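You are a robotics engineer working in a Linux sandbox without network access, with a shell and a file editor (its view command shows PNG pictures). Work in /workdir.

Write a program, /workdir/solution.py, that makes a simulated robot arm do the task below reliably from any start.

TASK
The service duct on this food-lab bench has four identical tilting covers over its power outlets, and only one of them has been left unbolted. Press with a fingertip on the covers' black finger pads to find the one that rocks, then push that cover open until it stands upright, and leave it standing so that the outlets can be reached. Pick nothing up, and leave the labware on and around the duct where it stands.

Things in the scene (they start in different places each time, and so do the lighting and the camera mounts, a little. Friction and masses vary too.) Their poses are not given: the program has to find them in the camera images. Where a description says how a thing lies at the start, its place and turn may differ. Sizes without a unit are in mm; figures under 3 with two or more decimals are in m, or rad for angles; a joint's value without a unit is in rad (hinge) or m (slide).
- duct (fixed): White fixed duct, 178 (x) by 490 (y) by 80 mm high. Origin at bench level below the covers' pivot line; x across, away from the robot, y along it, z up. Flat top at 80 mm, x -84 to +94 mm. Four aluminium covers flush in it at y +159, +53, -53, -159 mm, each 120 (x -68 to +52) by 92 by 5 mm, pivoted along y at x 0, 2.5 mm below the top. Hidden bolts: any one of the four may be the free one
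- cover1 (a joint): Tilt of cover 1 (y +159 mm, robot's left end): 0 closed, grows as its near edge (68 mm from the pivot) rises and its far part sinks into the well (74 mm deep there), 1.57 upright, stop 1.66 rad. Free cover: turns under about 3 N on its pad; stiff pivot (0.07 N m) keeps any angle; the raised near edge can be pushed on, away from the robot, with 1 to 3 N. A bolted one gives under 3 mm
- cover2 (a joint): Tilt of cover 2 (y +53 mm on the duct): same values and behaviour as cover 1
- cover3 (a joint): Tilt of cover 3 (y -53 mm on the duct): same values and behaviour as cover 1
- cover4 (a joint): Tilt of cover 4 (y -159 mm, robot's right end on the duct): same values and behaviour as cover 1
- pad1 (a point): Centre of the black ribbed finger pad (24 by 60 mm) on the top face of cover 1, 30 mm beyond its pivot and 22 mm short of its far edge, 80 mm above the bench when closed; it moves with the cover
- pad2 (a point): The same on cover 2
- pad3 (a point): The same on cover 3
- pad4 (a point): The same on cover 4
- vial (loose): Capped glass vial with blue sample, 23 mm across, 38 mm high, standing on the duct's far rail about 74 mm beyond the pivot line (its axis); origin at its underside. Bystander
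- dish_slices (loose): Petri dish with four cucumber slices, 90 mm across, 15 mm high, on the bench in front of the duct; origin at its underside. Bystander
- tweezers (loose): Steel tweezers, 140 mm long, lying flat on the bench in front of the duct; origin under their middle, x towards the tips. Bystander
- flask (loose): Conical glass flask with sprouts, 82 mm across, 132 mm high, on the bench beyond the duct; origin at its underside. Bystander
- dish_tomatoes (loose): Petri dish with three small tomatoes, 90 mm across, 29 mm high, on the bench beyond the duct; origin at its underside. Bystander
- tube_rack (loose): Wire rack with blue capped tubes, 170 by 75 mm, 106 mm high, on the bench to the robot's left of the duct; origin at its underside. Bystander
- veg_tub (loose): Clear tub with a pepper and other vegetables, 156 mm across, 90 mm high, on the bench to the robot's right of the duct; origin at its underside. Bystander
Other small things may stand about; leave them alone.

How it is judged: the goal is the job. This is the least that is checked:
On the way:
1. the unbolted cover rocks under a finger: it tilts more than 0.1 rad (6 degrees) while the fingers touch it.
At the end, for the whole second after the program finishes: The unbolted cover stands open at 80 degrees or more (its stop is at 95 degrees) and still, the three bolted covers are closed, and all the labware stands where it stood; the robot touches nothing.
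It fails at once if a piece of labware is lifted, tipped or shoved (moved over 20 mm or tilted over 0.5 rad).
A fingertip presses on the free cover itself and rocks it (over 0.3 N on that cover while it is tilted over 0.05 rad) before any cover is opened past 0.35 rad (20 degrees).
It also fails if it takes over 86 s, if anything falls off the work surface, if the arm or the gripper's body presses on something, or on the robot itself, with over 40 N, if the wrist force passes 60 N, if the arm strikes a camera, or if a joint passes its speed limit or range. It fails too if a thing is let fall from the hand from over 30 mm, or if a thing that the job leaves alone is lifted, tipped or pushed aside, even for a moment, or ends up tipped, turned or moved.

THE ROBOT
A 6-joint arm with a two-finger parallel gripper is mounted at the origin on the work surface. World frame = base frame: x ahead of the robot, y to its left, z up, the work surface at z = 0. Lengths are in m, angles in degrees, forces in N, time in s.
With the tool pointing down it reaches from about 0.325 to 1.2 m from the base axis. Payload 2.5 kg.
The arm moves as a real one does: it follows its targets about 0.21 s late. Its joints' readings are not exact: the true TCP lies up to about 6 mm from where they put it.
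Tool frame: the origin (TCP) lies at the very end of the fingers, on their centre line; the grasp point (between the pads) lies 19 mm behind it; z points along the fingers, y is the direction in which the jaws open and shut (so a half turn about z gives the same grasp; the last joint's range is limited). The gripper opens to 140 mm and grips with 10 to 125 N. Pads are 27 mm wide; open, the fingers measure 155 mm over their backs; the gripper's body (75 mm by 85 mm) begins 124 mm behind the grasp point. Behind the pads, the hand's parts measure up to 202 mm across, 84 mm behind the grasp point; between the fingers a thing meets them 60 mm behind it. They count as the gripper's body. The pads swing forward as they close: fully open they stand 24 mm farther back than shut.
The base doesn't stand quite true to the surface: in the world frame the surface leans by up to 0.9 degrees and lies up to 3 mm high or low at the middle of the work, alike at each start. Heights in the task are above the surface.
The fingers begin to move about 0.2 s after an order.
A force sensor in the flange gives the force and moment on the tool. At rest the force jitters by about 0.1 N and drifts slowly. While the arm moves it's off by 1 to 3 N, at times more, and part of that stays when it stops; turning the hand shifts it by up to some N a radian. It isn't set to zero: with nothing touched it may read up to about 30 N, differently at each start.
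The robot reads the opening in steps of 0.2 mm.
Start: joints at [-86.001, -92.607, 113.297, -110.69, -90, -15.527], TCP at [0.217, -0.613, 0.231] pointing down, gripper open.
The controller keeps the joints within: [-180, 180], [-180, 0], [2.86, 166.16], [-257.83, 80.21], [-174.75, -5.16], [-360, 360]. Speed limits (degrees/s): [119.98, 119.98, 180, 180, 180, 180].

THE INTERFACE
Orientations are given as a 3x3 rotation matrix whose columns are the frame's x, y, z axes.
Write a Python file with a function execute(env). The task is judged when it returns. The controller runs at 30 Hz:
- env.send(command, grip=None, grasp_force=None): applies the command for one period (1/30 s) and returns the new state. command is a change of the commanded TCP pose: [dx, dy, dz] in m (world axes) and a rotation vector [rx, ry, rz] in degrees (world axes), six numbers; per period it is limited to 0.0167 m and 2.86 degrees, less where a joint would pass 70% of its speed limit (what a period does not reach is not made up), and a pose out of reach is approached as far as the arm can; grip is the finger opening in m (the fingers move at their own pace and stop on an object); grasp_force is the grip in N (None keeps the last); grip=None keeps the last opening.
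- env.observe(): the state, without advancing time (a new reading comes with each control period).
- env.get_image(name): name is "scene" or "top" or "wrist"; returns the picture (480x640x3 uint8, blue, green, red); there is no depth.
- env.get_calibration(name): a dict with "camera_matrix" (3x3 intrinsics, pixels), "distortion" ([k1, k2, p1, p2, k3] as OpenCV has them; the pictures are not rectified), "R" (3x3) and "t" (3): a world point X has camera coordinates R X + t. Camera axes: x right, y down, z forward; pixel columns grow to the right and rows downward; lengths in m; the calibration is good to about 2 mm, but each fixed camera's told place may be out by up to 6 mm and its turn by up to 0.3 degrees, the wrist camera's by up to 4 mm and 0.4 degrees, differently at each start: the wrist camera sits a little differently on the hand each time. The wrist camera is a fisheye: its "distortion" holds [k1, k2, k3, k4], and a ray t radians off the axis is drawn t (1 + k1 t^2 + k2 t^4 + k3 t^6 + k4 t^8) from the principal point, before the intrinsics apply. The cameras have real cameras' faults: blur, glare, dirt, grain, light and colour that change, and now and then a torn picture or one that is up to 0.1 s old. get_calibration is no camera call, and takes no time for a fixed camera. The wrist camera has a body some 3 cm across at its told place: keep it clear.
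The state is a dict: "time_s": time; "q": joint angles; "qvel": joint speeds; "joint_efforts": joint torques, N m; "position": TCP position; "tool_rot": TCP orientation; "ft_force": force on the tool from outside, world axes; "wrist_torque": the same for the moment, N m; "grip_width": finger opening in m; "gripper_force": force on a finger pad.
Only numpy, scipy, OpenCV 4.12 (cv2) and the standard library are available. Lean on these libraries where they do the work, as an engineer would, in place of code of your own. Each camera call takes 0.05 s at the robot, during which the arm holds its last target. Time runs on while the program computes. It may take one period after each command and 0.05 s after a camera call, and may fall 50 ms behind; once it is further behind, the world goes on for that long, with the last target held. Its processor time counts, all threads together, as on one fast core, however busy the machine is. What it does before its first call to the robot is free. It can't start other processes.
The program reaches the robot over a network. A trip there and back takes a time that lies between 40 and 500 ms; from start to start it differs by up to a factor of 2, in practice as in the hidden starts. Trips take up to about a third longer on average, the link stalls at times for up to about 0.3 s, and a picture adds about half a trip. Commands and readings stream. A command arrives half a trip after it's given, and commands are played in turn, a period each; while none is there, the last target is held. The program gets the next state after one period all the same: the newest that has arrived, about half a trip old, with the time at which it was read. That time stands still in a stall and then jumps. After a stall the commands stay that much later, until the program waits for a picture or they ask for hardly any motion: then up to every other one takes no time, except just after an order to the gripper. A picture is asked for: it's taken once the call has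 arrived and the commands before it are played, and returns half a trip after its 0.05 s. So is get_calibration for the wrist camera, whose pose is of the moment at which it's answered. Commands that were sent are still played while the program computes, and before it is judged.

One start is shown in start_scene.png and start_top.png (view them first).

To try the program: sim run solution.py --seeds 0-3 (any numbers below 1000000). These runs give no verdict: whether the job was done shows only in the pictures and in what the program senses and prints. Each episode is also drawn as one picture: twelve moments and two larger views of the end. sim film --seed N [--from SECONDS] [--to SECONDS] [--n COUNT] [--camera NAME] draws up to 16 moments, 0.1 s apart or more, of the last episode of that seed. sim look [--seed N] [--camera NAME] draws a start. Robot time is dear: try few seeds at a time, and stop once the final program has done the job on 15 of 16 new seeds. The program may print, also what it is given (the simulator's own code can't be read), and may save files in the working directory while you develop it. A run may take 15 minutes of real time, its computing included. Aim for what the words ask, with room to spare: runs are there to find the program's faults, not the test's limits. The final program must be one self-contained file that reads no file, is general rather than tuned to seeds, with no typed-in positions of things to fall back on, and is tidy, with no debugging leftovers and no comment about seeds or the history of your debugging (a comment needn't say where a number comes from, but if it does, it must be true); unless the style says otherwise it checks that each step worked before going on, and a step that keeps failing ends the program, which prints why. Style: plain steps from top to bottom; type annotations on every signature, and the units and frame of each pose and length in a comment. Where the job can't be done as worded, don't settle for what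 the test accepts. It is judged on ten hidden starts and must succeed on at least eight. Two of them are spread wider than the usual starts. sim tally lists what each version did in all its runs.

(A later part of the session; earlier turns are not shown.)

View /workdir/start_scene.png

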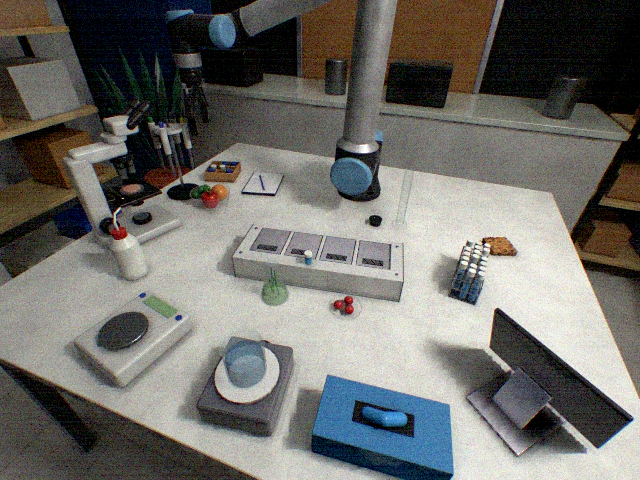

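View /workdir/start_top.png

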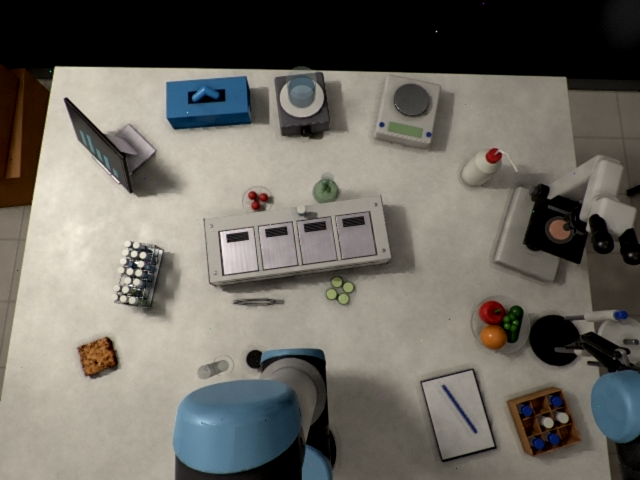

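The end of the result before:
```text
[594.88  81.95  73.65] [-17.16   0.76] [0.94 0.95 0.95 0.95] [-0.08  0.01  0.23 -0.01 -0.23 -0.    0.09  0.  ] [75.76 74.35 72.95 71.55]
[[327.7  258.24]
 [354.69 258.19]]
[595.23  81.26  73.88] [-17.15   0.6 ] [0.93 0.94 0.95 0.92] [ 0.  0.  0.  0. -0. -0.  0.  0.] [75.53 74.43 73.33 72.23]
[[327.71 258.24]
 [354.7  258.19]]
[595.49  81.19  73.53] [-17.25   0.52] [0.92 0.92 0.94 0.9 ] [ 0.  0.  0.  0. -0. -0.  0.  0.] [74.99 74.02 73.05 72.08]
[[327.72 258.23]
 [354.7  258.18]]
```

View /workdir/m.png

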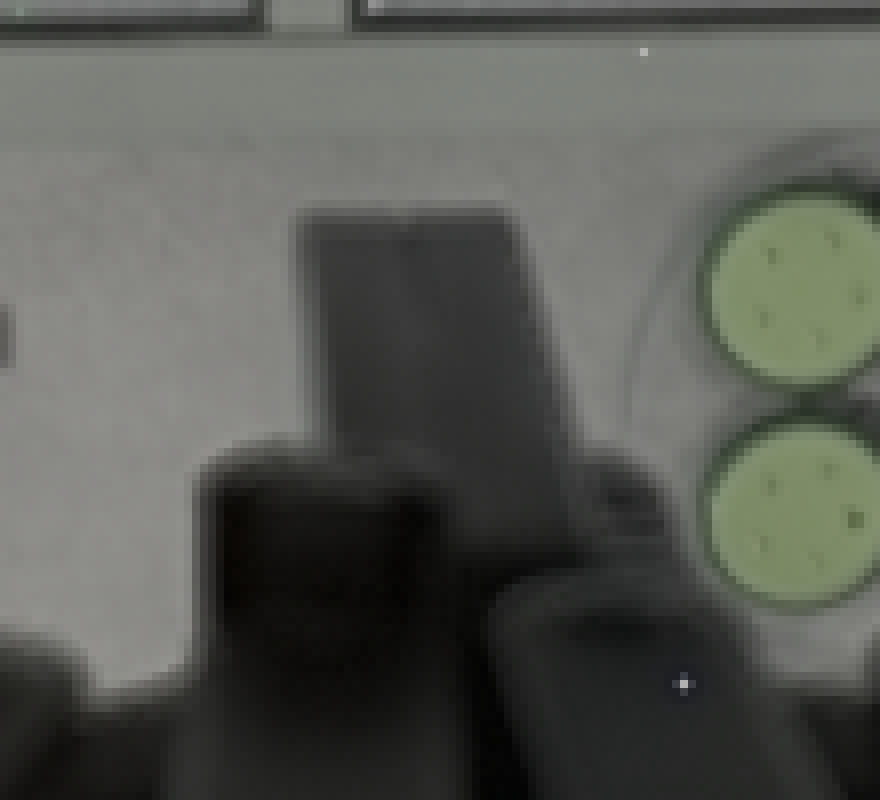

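```bash
cd /workdir; cat > solution.py <<'E'
"""Find the unbolted cover of the service duct by touch and push it upright.

Lengths are in m, angles in rad, forces in N and times in s, unless a comment says otherwise.
World frame: the robot's base frame.
Duct frame: origin on the duct's top, above the middle of the covers' pivot line;
x across the duct away from the robot, y along it, z up.
The shut fingers point down and serve as one fingertip, their flat side facing along the duct's x.
"""
from dataclasses import dataclass, replace
from typing import Any

import cv2
import numpy as np
from scipy.optimize import least_squares
from scipy.spatial.transform import Rotation

# The duct (m, duct frame).
DUCT_HEIGHT = 0.080                          # of its top above the bench
COVER_Y = (0.159, 0.053, -0.053, -0.159)     # centre lines of covers 1 to 4
COVER_NEAR, COVER_FAR = -0.068, 0.052        # x of a closed cover's edges
COVER_HALF_WIDTH = 0.046
COVER_HALF_THICKNESS = 0.0025                # also the pivot's depth below the top
PAD_X = 0.030                                # x of a pad's centre
PAD_HALF_X, PAD_HALF_Y = 0.012, 0.030

# The hand (m).
FINGER_HALF_WIDTH = 0.0135                   # along the duct's x
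TRAVEL_HEIGHT = 0.33                         # world z of the TCP on its way to the duct
VIEW_POINT = np.array([-0.070, 0.0, 0.130])  # TCP, duct frame: the wrist camera sees all covers

# Motion.
PERIOD = 1 / 30                              # s
FREE_SPEED = 0.30                            # m/s, mean, well clear of things
NEAR_SPEED = 0.12                            # m/s, mean, just above the duct
PUSH_SPEED = 0.020                           # m/s, mean, while turning the free cover
FEEL_SPEED = 0.003                           # m/s, at most, where something rigid may be met
FEEL_LEAD = 0.0012                           # m the target may run ahead of the reported TCP

# Pressing (m, duct frame; forces in N).
PRESS_X = PAD_X - PAD_HALF_X + FINGER_HALF_WIDTH   # TCP x: the fingertip covers the pad
HOP_HEIGHT = 0.018                           # TCP z between pads
SEEN_HEIGHT_DOUBT = 0.009                    # how far a pad may be from its height as seen
FELT_HEIGHT_DOUBT = 0.0025                   # the same once another pad has been touched
BOLTED_GIVE = 0.003                          # a bolted cover gives less than this
TOUCH_FORCE = 1.5
BOLTED_FORCES = (11.0, 17.0)                 # a cover that bears this is bolted; one per round
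ROCKED_TIP = (0.028, -0.022)                 # TCP x, z that leave the near edge well raised

# Pushing.
EDGE_OVERLAP = 0.015                         # m the fingertip reaches below the raised edge
EDGE_CLEARANCE = 0.012                       # m between finger and edge before and after a push
STOP_FORCE = 7.0                             # N: the cover has met its stop
MIN_PUSH_TILT = np.radians(28)               # the least at which the finger fits behind the edge
FEEL_TILT = np.radians(82)                   # from here on the stop may be met
UPRIGHT = np.radians(90)
MIN_UPRIGHT = np.radians(85)

ATTEMPTS = 3


class StepFailed(Exception):
    """A step did not work; the message says why."""


@dataclass(frozen=True)
class Duct:
    """Pose of the duct frame in the world frame."""

    origin: np.ndarray   # m
    yaw: float           # rad about z
    roll: float = 0.0    # rad about the duct's x: the bench's lean

    def rotation(self) -> Rotation:
        return Rotation.from_euler("ZX", [self.yaw, self.roll])

    def to_world(self, points: Any) -> np.ndarray:
        """Points (..., 3) from the duct frame to the world frame, m."""
        return np.asarray(points) @ self.rotation().as_matrix().T + self.origin

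    def to_duct(self, points: np.ndarray) -> np.ndarray:
        """Points (..., 3) from the world frame to the duct frame, m."""
        return (points - self.origin) @ self.rotation().as_matrix()


class Picture:
    """A grey picture with the calibration that belongs to it."""

    def __init__(self, env: Any, camera: str) -> None:
        self.grey = cv2.cvtColor(env.get_image(camera), cv2.COLOR_BGR2GRAY).astype(np.float32)
        self.calibration = env.get_calibration(camera)
        self.lens = cv2.fisheye if camera == "wrist" else cv2

    def project(self, points: np.ndarray) -> np.ndarray:
        """Pixels (..., 2) of points (..., 3) in the world frame, m."""
        cal = self.calibration
        in_camera = points.reshape(1, -1, 3) @ cal["R"].T + cal["t"]
        pixels = self.lens.projectPoints(in_camera, np.zeros(3), np.zeros(3),
                                         cal["camera_matrix"], cal["distortion"])[0]
        return pixels.reshape(*points.shape[:-1], 2)

    def sample(self, points: np.ndarray) -> np.ndarray:
        """Brightness (rows, columns) at points (rows, columns, 3) in the world frame, m."""
        return cv2.remap(self.grey, self.project(points).astype(np.float32), None, cv2.INTER_LINEAR)


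class Arm:
    """Streams TCP targets (world frame, m) and keeps track of the one last commanded."""

    def __init__(self, env: Any) -> None:
        self.env = env
        self.state = env.observe()
        self.adopt_reported_pose()

    def adopt_reported_pose(self) -> None:
        self.position = np.array(self.state["position"])
        self.rotation = Rotation.from_matrix(self.state["tool_rot"])

    def step(self, position: np.ndarray, rotation: Rotation | None = None) -> None:
        """Command one period."""
        rotation = self.rotation if rotation is None else rotation
        turn = (rotation * self.rotation.inv()).as_rotvec(degrees=True)
        self.state = self.env.send(np.concatenate([position - self.position, turn]))
        self.position, self.rotation = position, rotation

    def shut_fingers(self) -> None:
        self.state = self.env.send(np.zeros(6), grip=0.0)

    def move(self, goal: np.ndarray, speed: float, rotation: Rotation | None = None) -> None:
        """Command a smooth straight move at a mean speed (m/s), without waiting for the arm."""
        start, start_rotation = self.position, self.rotation
        turn = np.zeros(3) if rotation is None else (rotation * start_rotation.inv()).as_rotvec()
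        duration = max(np.linalg.norm(goal - start) / speed, np.linalg.norm(turn) / 0.6, 0.4)
        for phase in np.linspace(0, np.pi, int(duration / PERIOD) + 2)[1:]:
            share = (1 - np.cos(phase)) / 2
            self.step(start + share * (goal - start), Rotation.from_rotvec(share * turn) * start_rotation)

    def settle(self) -> None:
        """Wait until the arm reports that it stands at its target."""
        goal, rotation = self.position, self.rotation
        for _ in range(ATTEMPTS):
            for _ in range(int(2.5 / PERIOD)):
                self.step(goal)
                if np.linalg.norm(self.state["position"] - goal) < 0.0003:
                    return
            self.adopt_reported_pose()   # the controller cut a command short: make it up
            self.move(goal, NEAR_SPEED, rotation)
        raise StepFailed(f"the arm does not reach {np.round(goal, 3)}")

    def mean_force(self) -> np.ndarray:
        """The force on the tool (world axes, N), averaged over a short stand."""
        readings = []
        for _ in range(6):
            self.step(self.position)
            readings.append(self.state["ft_force"])
        return np.mean(readings, axis=0)

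    def feel(self, goal: np.ndarray, zero: np.ndarray, limit: float) -> bool:
        """Creep to goal; return False as soon as the force against the motion passes limit (N).

        zero is the sensor's reading with nothing touched. The target stays within FEEL_LEAD of
        the reported TCP, which bounds the force on a rigid thing however late the readings are.
        """
        start = self.position
        length = np.linalg.norm(goal - start)
        direction = (goal - start) / length
        sent = 0.0
        for _ in range(int(25.0 / PERIOD)):
            reached = (self.state["position"] - start) @ direction
            if (zero - self.state["ft_force"]) @ direction > limit:
                return False
            if reached > length - FEEL_LEAD / 2:
                return True
            sent = max(sent, min(sent + FEEL_SPEED * PERIOD, reached + FEEL_LEAD, length))
            self.step(start + sent * direction)
        raise StepFailed("the arm makes no headway, yet feels nothing in its way")


def level_grid(xs: np.ndarray, ys: np.ndarray, z: float = 0.0) -> np.ndarray:
    """Points (len(xs), len(ys), 3) at height z, m."""
    x, y = np.meshgrid(xs, ys, indexing="ij")
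    return np.stack([x, y, np.full_like(x, z)], axis=-1)


def best_match(image: np.ndarray, template: np.ndarray) -> tuple[float, np.ndarray]:
    """The best correlation, and the (row, column) of the template's centre there."""
    scores = cv2.matchTemplate(image, template.astype(np.float32), cv2.TM_CCOEFF_NORMED)
    _, score, _, (column, row) = cv2.minMaxLoc(scores)
    return score, np.array([row, column]) + np.array(template.shape) // 2


def find_duct(env: Any) -> Duct:
    """Match the dark pads and the gaps around the covers in the top camera's picture."""
    cell = 0.003   # m
    searched = level_grid(np.arange(0.15, 1.05, cell), np.arange(-0.65, 0.65, cell), DUCT_HEIGHT)  # world
    window = level_grid(np.arange(-60, 61) * cell, np.arange(-76, 77) * cell)
    for _ in range(ATTEMPTS):
        plan = Picture(env, "top").sample(searched) + 5
        darkness = 1 - plan / cv2.morphologyEx(plan, cv2.MORPH_CLOSE, np.ones((13, 13), np.uint8))
        matches = []
        for yaw in np.radians(np.arange(-50, 51, 2)):
            x, y, _ = np.moveaxis(Duct(np.zeros(3), yaw).to_duct(window), -1, 0)
            y = np.min([abs(y - centre) for centre in COVER_Y], axis=0)
            pads = (abs(x - PAD_X) < PAD_HALF_X) & (y < PAD_HALF_Y)
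            outside = np.max([COVER_NEAR - x, x - COVER_FAR, y - COVER_HALF_WIDTH], axis=0)
            gaps = abs(outside - 0.001) < 0.002
            matches.append((*best_match(darkness, pads + 0.5 * gaps), yaw))
        score, (row, column), yaw = max(matches, key=lambda match: match[0])
        if score > 0.4:
            return Duct(searched[row, column], yaw)
    raise StepFailed(f"the top camera does not show the duct (best match {score:.2f})")


def refine_duct(env: Any, duct: Duct) -> Duct:
    """Fit the duct's pose to the four pads in the wrist camera's picture."""
    cell = 0.0005   # m
    pads = np.array([[PAD_X, y, 0.0] for y in COVER_Y])   # duct frame
    searched = level_grid(np.arange(-84, 85) * cell, np.arange(-130, 131) * cell)   # about a pad's centre
    window = level_grid(np.arange(-34, 35) * cell, np.arange(-70, 71) * cell)
    template = np.any(abs(window[..., :2]) > (PAD_HALF_X, PAD_HALF_Y), axis=-1)
    for _ in range(ATTEMPTS):
        picture, fitted = Picture(env, "wrist"), duct
        for _ in range(2):
            scores, pixels = [], []
            for pad in pads:
                points = fitted.to_world(pad + searched)
                score, (row, column) = best_match(picture.sample(points), template)
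                scores.append(score)
                pixels.append(picture.project(points[row, column]))
            fit = least_squares(
                lambda p: (picture.project(Duct(p[:3], *p[3:]).to_world(pads)) - pixels).ravel(),
                [*fitted.origin, fitted.yaw, fitted.roll])
            fitted = Duct(fit.x[:3], *fit.x[3:])
        plausible = abs(fitted.origin[2] - DUCT_HEIGHT) < 0.02 and abs(fitted.roll) < np.radians(2.5)
        if min(scores) > 0.55 and abs(fit.fun).max() < 1.5 and plausible:
            return fitted
    raise StepFailed(f"the wrist camera does not show the four pads (matches {np.round(scores, 2)})")


def cover_point(tilt: Any, along: Any, y: Any, above: Any) -> np.ndarray:
    """Duct-frame place (..., 3) of a point of a tilted cover, m.

    along and above are its x and z from the pivot when the cover is closed.
    """
    x = along * np.cos(tilt) + above * np.sin(tilt)
    z = above * np.cos(tilt) - along * np.sin(tilt) - COVER_HALF_THICKNESS
    return np.stack(np.broadcast_arrays(x, y, z), axis=-1)


def measure_tilt(env: Any, duct: Duct, cover: int) -> float:
    Picture(env, "wrist")
    measure_tilt.n = getattr(measure_tilt, "n", 0) + 1
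    return np.radians([50, 90][measure_tilt.n > 1])


def go_to_view(arm: Arm, duct: Duct) -> None:
    """Rise straight up, then go to the viewing point."""
    x, y, _ = duct.to_duct(arm.position)
    arm.move(duct.to_world([x, y, VIEW_POINT[2]]), NEAR_SPEED * 1.5)
    arm.move(duct.to_world(VIEW_POINT), FREE_SPEED / 1.5)
    arm.settle()


def press_pad(arm: Arm, duct: Duct, cover: int, doubt: float, limit: float) -> float | None:
    """Press a pad that lies within doubt (m) of duct-frame z = 0.

    A cover that bears limit (N) is bolted: return the z (duct frame, m) at which it stopped the
    fingertip. One that yields is rocked well open: return None.
    """
    y = COVER_Y[cover]
    arm.move(duct.to_world([PRESS_X, y, HOP_HEIGHT]), NEAR_SPEED * 1.5)
    arm.move(duct.to_world([PRESS_X, y, doubt]), NEAR_SPEED / 3)
    arm.settle()
    zero = arm.mean_force()
    for depth in (doubt + BOLTED_GIVE) + np.arange(ATTEMPTS) * BOLTED_GIVE:
        if not arm.feel(duct.to_world([PRESS_X, y, -depth]), zero, limit):
            stopped_at = duct.to_duct(arm.state["position"])[2]
            arm.move(duct.to_world([PRESS_X, y, HOP_HEIGHT]), NEAR_SPEED)
            return stopped_at
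        if (arm.mean_force() - zero)[2] > TOUCH_FORCE:
            arm.move(duct.to_world([ROCKED_TIP[0], y, ROCKED_TIP[1]]), PUSH_SPEED / 2)
            arm.settle()
            return None
    raise StepFailed(f"the fingertip feels nothing where pad {cover + 1} should be")


def find_free_cover(arm: Arm, duct: Duct) -> tuple[int, float]:
    """Press the pads in turn; return the cover that rocked and the felt z of the duct's top (duct frame, m)."""
    top, doubt = 0.0, SEEN_HEIGHT_DOUBT
    for limit in BOLTED_FORCES:
        for cover in range(len(COVER_Y)):
            felt = replace(duct, origin=duct.to_world([0, 0, top]))
            stopped_at = press_pad(arm, felt, cover, doubt, limit)
            if stopped_at is None:
                return cover, top
            print(f"cover {cover + 1} is bolted")
            top, doubt = top + stopped_at + 0.001, FELT_HEIGHT_DOUBT
    raise StepFailed("none of the covers rocks")


def tip_behind_edge(cover: int, tilt: float) -> np.ndarray:
    """TCP (duct frame, m) at which the finger's flat side touches the cover's raised edge."""
    edge = cover_point(tilt, COVER_NEAR, COVER_Y[cover], -COVER_HALF_THICKNESS)
    return edge - [FINGER_HALF_WIDTH, 0, EDGE_OVERLAP]


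def push_cover(arm: Arm, duct: Duct, cover: int, tilt: float, goal: float) -> None:
    """Get behind the raised edge and carry it along its arc from tilt to goal; then back off."""
    clear = np.array([-EDGE_CLEARANCE, 0, 0])
    start = tip_behind_edge(cover, tilt) + clear
    arm.move(duct.to_world([*start[:2], VIEW_POINT[2]]), FREE_SPEED / 1.5)
    arm.move(duct.to_world(start), NEAR_SPEED)
    arm.settle()
    zero = arm.mean_force()
    arm.move(duct.to_world(start - clear), PUSH_SPEED)
    for angle in np.arange(tilt, FEEL_TILT, PUSH_SPEED * PERIOD / -COVER_NEAR):
        arm.step(duct.to_world(tip_behind_edge(cover, angle)))
    arm.feel(duct.to_world(tip_behind_edge(cover, goal)), zero, STOP_FORCE)
    arm.move(duct.to_world(duct.to_duct(arm.position) + clear), NEAR_SPEED)


def open_free_cover(env: Any) -> None:
    # 1. Find the duct from above.
    duct = find_duct(env)

    # 2. Shut the fingers, carry the hand over the duct and locate the pads from close by.
    arm = Arm(env)
    arm.shut_fingers()
    arm.move(np.array([*arm.position[:2], TRAVEL_HEIGHT]), NEAR_SPEED)
    pointing_down = Rotation.from_euler("ZX", [duct.yaw, np.pi])
    arm.move(np.array([*duct.to_world(VIEW_POINT)[:2], TRAVEL_HEIGHT]), FREE_SPEED, pointing_down)
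    arm.move(duct.to_world(VIEW_POINT), FREE_SPEED / 1.5)
    arm.settle()
    if arm.state["grip_width"] > 0.005:
        raise StepFailed("the fingers do not shut")
    duct = refine_duct(env, duct)

    # 3. Press the pads until one rocks, and see that its near edge has come up.
    arm.move(duct.to_world([PRESS_X - 0.01, COVER_Y[0], 0.06]), FREE_SPEED / 1.5,
             Rotation.from_euler("ZX", [duct.yaw, np.pi]))
    cover, top = find_free_cover(arm, duct)
    felt = replace(duct, origin=duct.to_world([0, 0, top]))
    go_to_view(arm, duct)
    tilt = measure_tilt(env, duct, cover)
    print(f"cover {cover + 1} rocked to {np.degrees(tilt):.0f} degrees")

    # 4. Push it upright, and look whether it stands.
    goal = UPRIGHT
    for _ in range(ATTEMPTS):
        push_cover(arm, felt, cover, tilt, goal)
        go_to_view(arm, duct)
        tilt = measure_tilt(env, duct, cover)
        print(f"cover {cover + 1} stands at {np.degrees(tilt):.0f} degrees")
        if tilt >= MIN_UPRIGHT:
            return
        goal += UPRIGHT - tilt
    raise StepFailed("the cover does not come upright")


def execute(env: Any) -> None:
    try:
        open_free_cover(env)
    except StepFailed as failure:
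        print(f"Stopped: {failure}")
E
cat > harness.py <<'E'

import pickle, time as _t
_exec = execute
class _Env:
    def __init__(s, env): s.e=env; s.log=[]; s.pics=[]; s.ev=[]; s.id=None
    def observe(s): return s.e.observe()
    def send(s,*a,**k):
        st=s.e.send(*a,**k); s.log.append((np.array(a[0]),st)); return st
    def get_image(s,n):
        s.im=s.e.get_image(n); return s.im
    def get_calibration(s,n):
        k=s.e.get_calibration(n); s.pics.append((n,s.im,k,s.e.observe())); return k
def _wrap(name):
    f=globals()[name]
    def g(*a,**k):
        r=f(*a,**k); _E.ev.append((name,_E.e.observe()['time_s'],len(_E.pics),len(_E.log),[x.__dict__ if isinstance(x,Duct) else x for x in a[1:]],r.__dict__ if isinstance(r,Duct) else r))
        print('   [%.1f] %s -> %s'%(_E.ev[-1][1],name,r)); return r
    globals()[name]=g
for _n in ['find_duct','refine_duct','press_pad','push_cover','measure_tilt']: _wrap(_n)
def execute(env):
    global _E
    np.set_printoptions(precision=4,suppress=True)
    _E=_Env(env)
    try: _exec(_E)
    finally:
        fn='d/r_%d.pkl'%(_t.time()*1000); print('   ',fn)
        pickle.dump(dict(log=_E.log,pics=_E.pics,ev=_E.ev),open(fn,'wb'))
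E
cat solution.py harness.py > dev.py; sim run dev.py --seeds 0-2
```

```text
seed 0: ran (46.93 s, 0.26 s of it while the program computed)
  peaks (forces smoothed over 0.04 s; joint_speed as a share of its limit): {'wrist_N': 6.52, 'joint_speed': 0.43}
  printed:
       [0.6] find_duct -> Duct(origin=array([ 0.468, -0.083,  0.08 ]), yaw=np.float64(-0.6632251157578453), roll=0.0)
       [5.9] refine_duct -> Duct(origin=array([ 0.4605, -0.0783,  0.0746]), yaw=np.float64(-0.6683331900666595), roll=np.float64(0.015612473360862564))
       [24.9] press_pad -> None
       [31.1] measure_tilt -> 0.8726646259971648
    cover 1 rocked to 50 degrees
       [42.5] push_cover -> None
       [45.5] measure_tilt -> 1.5707963267948966
    cover 1 stands at 90 degrees
        d/r_1799215273576.pkl
seed 1: ran (55.16 s, 0.26 s of it while the program computed)
  peaks (forces smoothed over 0.04 s; joint_speed as a share of its limit): {'wrist_N': 27.13, 'joint_speed': 0.45}
  printed:
       [0.5] find_duct -> Duct(origin=array([0.633, 0.031, 0.08 ]), yaw=np.float64(-0.20943951023931956), roll=0.0)
       [6.2] refine_duct -> Duct(origin=array([0.6298, 0.0291, 0.0777]), yaw=np.float64(-0.1919780343379414), roll=np.float64(0.016150810714560503))
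       [14.1] press_pad -> -0.0004560790254508703
    cover 1 is bolted
       [18.4] press_pad -> -0.0003910582877898578
    cover 2 is bolted
       [22.6] press_pad -> -0.0003411788876111228
    cover 3 is bolted
       [34.2] press_pad -> None
       [40.1] measure_tilt -> 0.8726646259971648
    cover 4 rocked to 50 degrees
       [50.9] push_cover -> None
       [53.7] measure_tilt -> 1.5707963267948966
    cover 4 stands at 90 degrees
        d/r_1799215290618.pkl
seed 2: ran (49.63 s, 0.22 s of it while the program computed)
  peaks (forces smoothed over 0.04 s; joint_speed as a share of its limit): {'wrist_N': 6.38, 'joint_speed': 0.4}
  printed:
       [0.6] find_duct -> Duct(origin=array([ 0.633, -0.068,  0.08 ]), yaw=np.float64(0.10471975511965978), roll=0.0)
       [6.2] refine_duct -> Duct(origin=array([ 0.6191, -0.0677,  0.076 ]), yaw=np.float64(0.09873179174531074), roll=np.float64(0.008054974128734778))
       [26.9] press_pad -> None
       [33.1] measure_tilt -> 0.8726646259971648
    cover 1 rocked to 50 degrees
       [44.9] push_cover -> None
       [48.1] measure_tilt -> 1.5707963267948966
    cover 1 stands at 90 degrees
        d/r_1799215274976.pkl
seed 0 drawn, picture: /workdir/pics/film_6_0.png
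seed 1 drawn, picture: /workdir/pics/film_6_1.png
seed 2 drawn, picture: /workdir/pics/film_6_2.png
3 run
```

```bash
cd /workdir; cat > t4.py <<'E'
import pickle,cv2,numpy as np,glob
rows=[]
for f in sorted(glob.glob('d/r_*'))[-3:]:
    o=pickle.load(open(f,'rb')); rows.append(np.hstack([p[1] for p in o['pics'][1:4]]))
cv2.imwrite('m.png',np.vstack(rows))
E
python3 t4.py
```

View /workdir/m.png

View /workdir/pics/film_6_0.png

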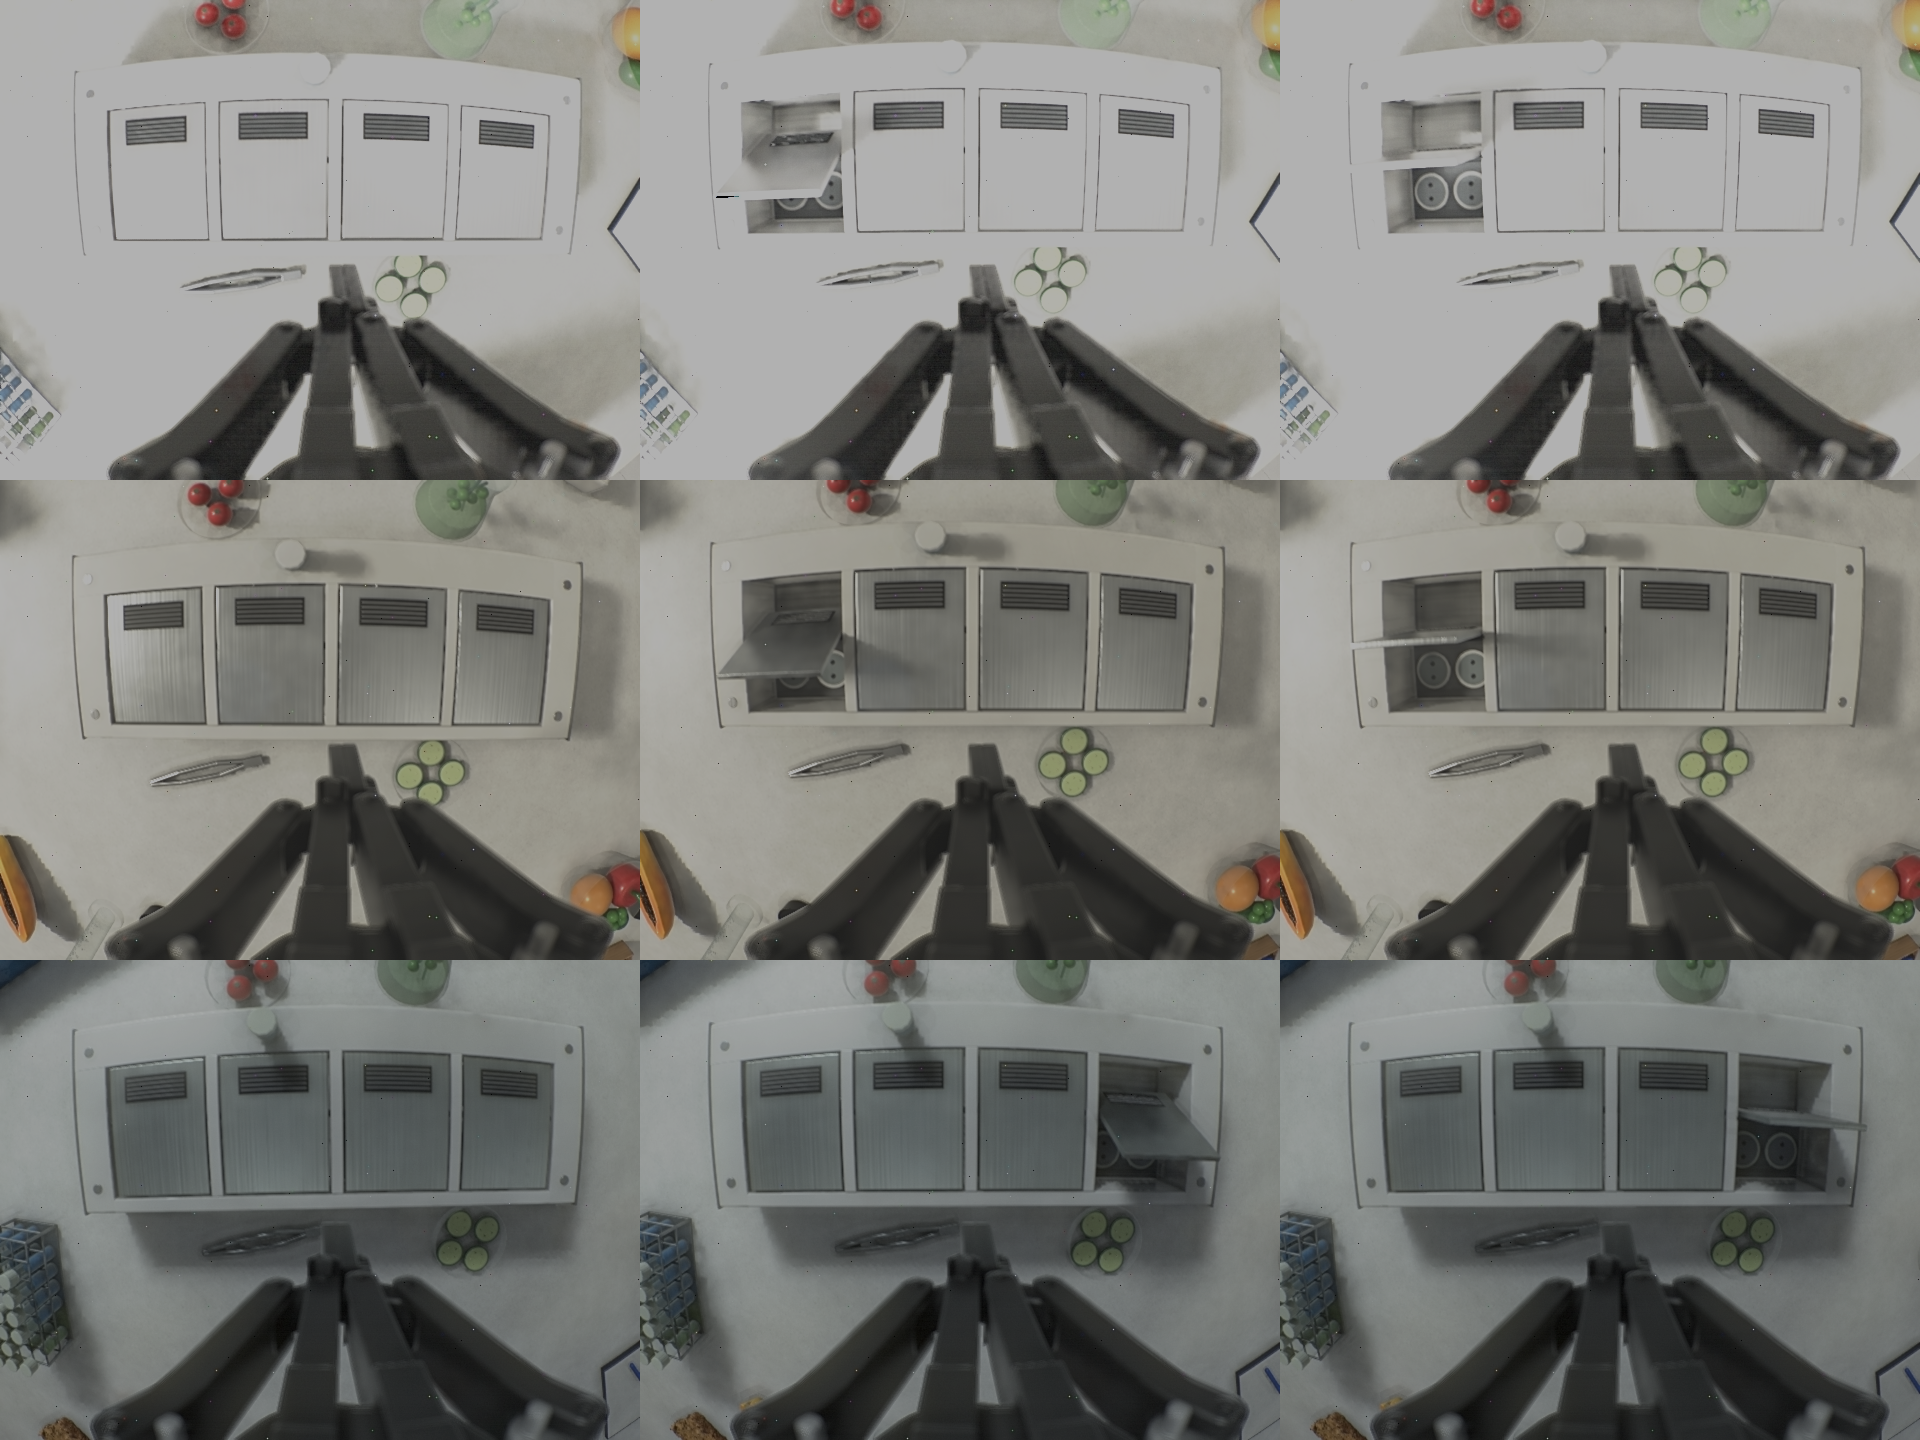

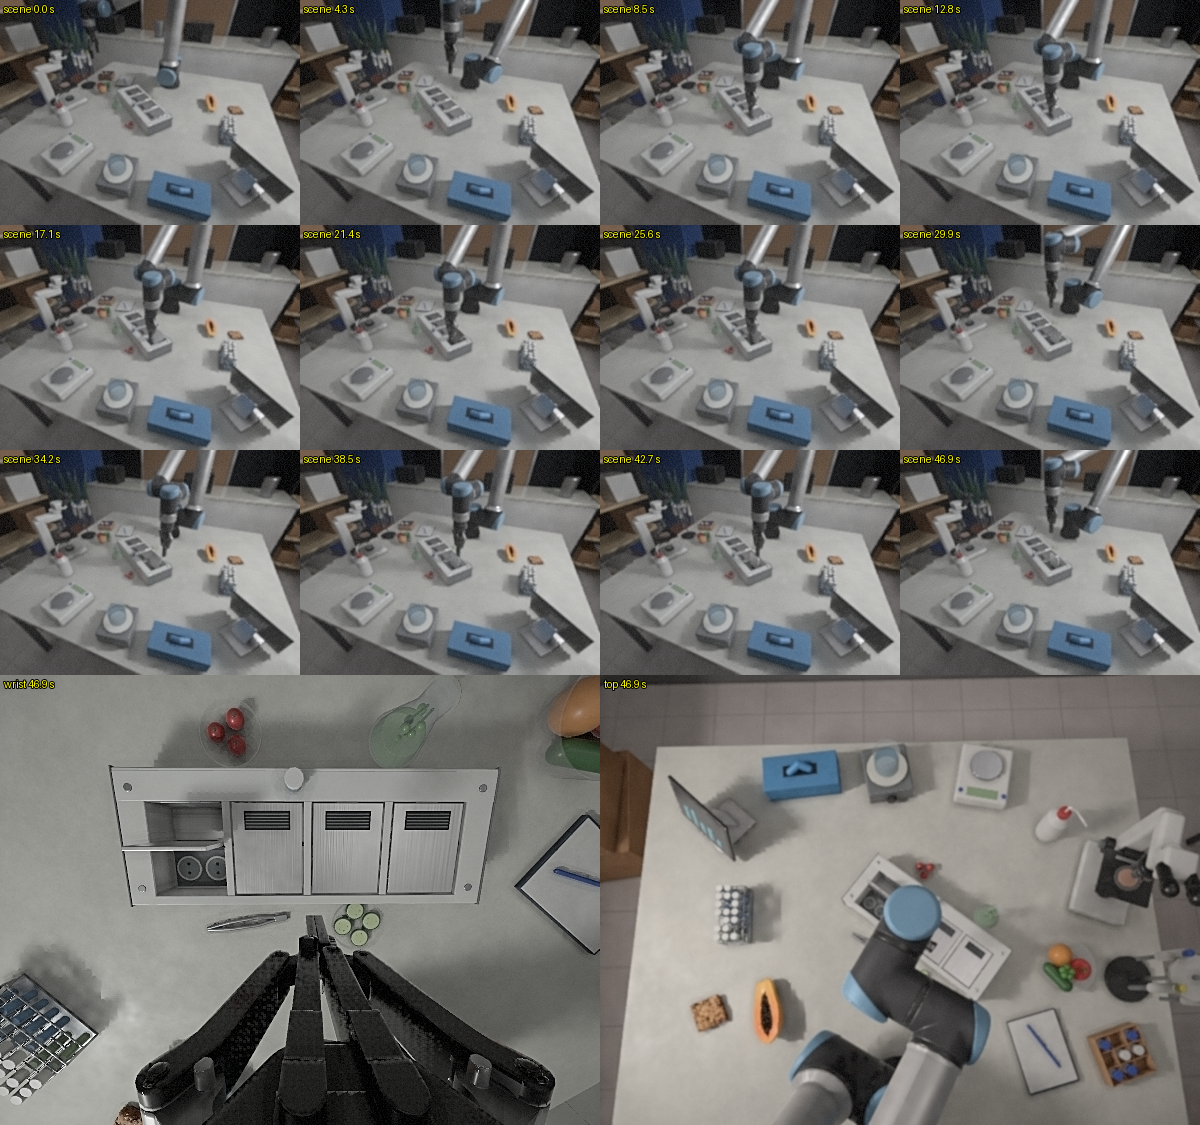

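```bash
cd /workdir; python3 - <<'E'
s=open('solution.py').read()
a=s.index('def measure_tilt'); b=s.index('def go_to_view')
s=s[:a]+'''def outline_contrast(picture: Picture, duct: Duct, cover: int, tilts: np.ndarray) -> np.ndarray:
    """For each tilt, how well the outline of the cover's raised part lies on edges in the picture."""
    smooth = cv2.GaussianBlur(np.log(cv2.medianBlur(picture.grey, 3) + 10), (0, 0), 0.8)
    gradient = cv2.merge([cv2.Scharr(smooth, -1, 1, 0), cv2.Scharr(smooth, -1, 0, 1)]) / 32
    tilts, y = tilts[:, None], COVER_Y[cover]
    across = y + np.linspace(-COVER_HALF_WIDTH, COVER_HALF_WIDTH, 60)
    along = np.linspace(COVER_NEAR, 0, 60)
    edges = [(1.0, cover_point(tilts, COVER_NEAR, across, side * COVER_HALF_THICKNESS)) for side in (-1, 1)]
    edges += [(0.5, cover_point(tilts, along, y + side * COVER_HALF_WIDTH, COVER_HALF_THICKNESS))
              for side in (-1, 1)]
    contrast = np.zeros(len(tilts))
    for weight, points in edges:
        pixels = picture.project(duct.to_world(points))
        tangent = np.gradient(pixels, axis=1)
        normal = tangent[..., ::-1] * (1, -1) / np.linalg.norm(tangent, axis=-1, keepdims=True)
        slope = (cv2.remap(gradient, pixels.astype(np.float32), None, cv2.INTER_LINEAR) * normal).sum(axis=-1)
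        contrast += weight * np.sqrt(abs(slope)).mean(axis=1)
    return contrast


def measure_tilt(env: Any, duct: Duct, cover: int) -> float:
    tilts = np.radians(np.arange(30, 98, 0.5))
    return tilts[outline_contrast(Picture(env, "wrist"), duct, cover, tilts).argmax()]


'''+s[b:]
s=s.replace('''def go_to_view(arm: Arm, duct: Duct) -> None:
    """Rise straight up, then go to the viewing point."""''','''def go_to_view(arm: Arm, duct: Duct) -> None:
    """Rise straight up, then draw back until the wrist camera looks down on the cover below."""''').replace('''    arm.move(duct.to_world(VIEW_POINT), FREE_SPEED / 1.5)
    arm.settle()


def press''','''    arm.move(duct.to_world(VIEW_POINT + [0, y, 0]), FREE_SPEED / 1.5)
    arm.settle()


def press''')
s=s.replace("np.arange(-60, 61) * cell, np.arange(-76, 77) * cell","np.arange(-72, 73) * cell, np.arange(-72, 73) * cell").replace("np.arange(-50, 51, 2)","np.arange(-80, 81, 2)")
open('solution.py','w').write(s)
E
cat solution.py harness.py > dev.py; sim run dev.py --seeds 5-8
cat > t5.py <<'E'
import pickle,cv2,numpy as np,glob,sys
import solution as S
class E:
    def __init__(s,p): s.p=p
    def get_image(s,n): return s.p[1]
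    def get_calibration(s,n): return s.p[2]
T=[]
for f in sorted(glob.glob('d/r_*'))[-int(sys.argv[1]):]:
    o=pickle.load(open(f,'rb'))
    for e in o['ev']:
        if e[0]!='measure_tilt': continue
        d=S.Duct(**e[4][0]); c=e[4][1]; p=o['pics'][e[2]-1]; P=S.Picture(E(p),'wrist')
        t=np.radians(np.arange(0,100,.5)); sc=S.outline_contrast(P,d,c,t); th=t[60+sc[60:].argmax()]
        ctr=P.project(d.to_world([-.01,S.COVER_Y[c],0.02])); x0,y0=np.maximum((ctr-[100,100]).astype(int),0)
        im=cv2.resize(p[1][y0:y0+200,x0:x0+200],(400,400),interpolation=cv2.INTER_CUBIC); im=cv2.normalize(im,None,0,255,cv2.NORM_MINMAX)
        for b in(-.0025,.0025):
            for a in (-.068,0):
              for y in (-.046,.046):
                q=(P.project(d.to_world(S.cover_point(th,a,S.COVER_Y[c]+y,b)))-[x0,y0]+.5)*2
                cv2.circle(im,tuple(q.astype(int).tolist()),1,(0,0,255),-1)
        g=np.full((100,400,3),255,'u1'); cv2.polylines(g,[np.c_[np.arange(200)*2,100-sc*80].astype('i4')],False,0)
        cv2.putText(g,'%s %.1f  %.2f/%.2f'%(f[-9:-4],np.degrees(th),sc[60:].max(),np.median(sc[60:])),(5,14),0,.5,(0,0,255))
        T.append(np.vstack([im,g]))
while len(T)%4: T.append(T[0]*0)
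cv2.imwrite('m.png',np.vstack([np.hstack(T[i:i+4]) for i in range(0,len(T),4)]))
E
python3 t5.py 7
```

View /workdir/m.png

```text
seed 5: ran (50.58 s, 0.31 s of it while the program computed)
  peaks (forces smoothed over 0.04 s; joint_speed as a share of its limit): {'wrist_N': 27.89, 'joint_speed': 0.44}
  printed:
       [0.8] find_duct -> Duct(origin=array([ 0.594, -0.002,  0.08 ]), yaw=np.float64(-0.03490658503988659), roll=0.0)
       [6.4] refine_duct -> Duct(origin=array([0.5929, 0.0003, 0.0747]), yaw=np.float64(-0.043515767887581346), roll=np.float64(0.016611511521248953))
       [13.9] press_pad -> 0.001273239806599768
    cover 1 is bolted
       [18.2] press_pad -> -0.00011716585016945638
    cover 2 is bolted
       [29.8] press_pad -> None
       [35.4] measure_tilt -> 0.9948376736367679
    cover 3 rocked to 57 degrees
       [46.5] push_cover -> None
       [49.1] measure_tilt -> 1.6057029118347832
    cover 3 stands at 92 degrees
        d/r_1799215424373.pkl
seed 6: ran (46.38 s, 0.29 s of it while the program computed)
  peaks (forces smoothed over 0.04 s; joint_speed as a share of its limit): {'wrist_N': 5.95, 'joint_speed': 0.42}
  printed:
       [0.6] find_duct -> Duct(origin=array([ 0.552, -0.053,  0.08 ]), yaw=np.float64(-0.06981317007977318), roll=0.0)
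       [6.3] refine_duct -> Duct(origin=array([ 0.5478, -0.0481,  0.0786]), yaw=np.float64(-0.07538774632356092), roll=np.float64(0.011739862962982997))
       [25.8] press_pad -> None
       [31.5] measure_tilt -> 1.0035643198967394
    cover 1 rocked to 58 degrees
       [42.2] push_cover -> None
       [44.9] measure_tilt -> 1.5533430342749532
    cover 1 stands at 89 degrees
        d/r_1799215410037.pkl
seed 7: ran (41.22 s, 0.24 s of it while the program computed)
  peaks (forces smoothed over 0.04 s; joint_speed as a share of its limit): {'wrist_N': 23.9, 'joint_speed': 0.48}
  printed:
       [0.5] find_duct -> Duct(origin=array([0.543, 0.04 , 0.08 ]), yaw=np.float64(-0.5235987755982988), roll=0.0)
       [5.9] refine_duct -> Duct(origin=array([0.539 , 0.0442, 0.0766]), yaw=np.float64(-0.5087549575693711), roll=np.float64(0.012174620686813369))
       [13.0] press_pad -> 0.0005318001750110615
    cover 1 is bolted
       [23.7] press_pad -> None
       [28.8] measure_tilt -> 1.090830782496456
    cover 2 rocked to 63 degrees
       [37.6] push_cover -> None
       [39.8] measure_tilt -> 1.53588974175501
    cover 2 stands at 88 degrees
        d/r_1799215408609.pkl
seed 8: ran (44.43 s, 0.28 s of it while the program computed)
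  peaks (forces smoothed over 0.04 s; joint_speed as a share of its limit): {'wrist_N': 29.08, 'joint_speed': 0.45}
  printed:
       [0.6] find_duct -> Duct(origin=array([0.6  , 0.031, 0.08 ]), yaw=np.float64(0.17453292519943295), roll=0.0)
       [6.3] refine_duct -> Duct(origin=array([0.5934, 0.0382, 0.0771]), yaw=np.float64(0.16379623130064927), roll=np.float64(0.004004394795666447))
       [13.9] press_pad -> 0.0006819050881798957
    cover 1 is bolted
       [25.3] press_pad -> None
       [30.6] measure_tilt -> 1.0210176124166828
    cover 2 rocked to 58 degrees
       [40.6] push_cover -> None
       [43.0] measure_tilt -> 1.53588974175501
    cover 2 stands at 88 degrees
        d/r_1799215414383.pkl
seed 5 drawn, picture: /workdir/pics/film_10_5.png
seed 6 drawn, picture: /workdir/pics/film_10_6.png
seed 7 drawn, picture: /workdir/pics/film_10_7.png
seed 8 drawn, picture: /workdir/pics/film_10_8.png
4 run
```

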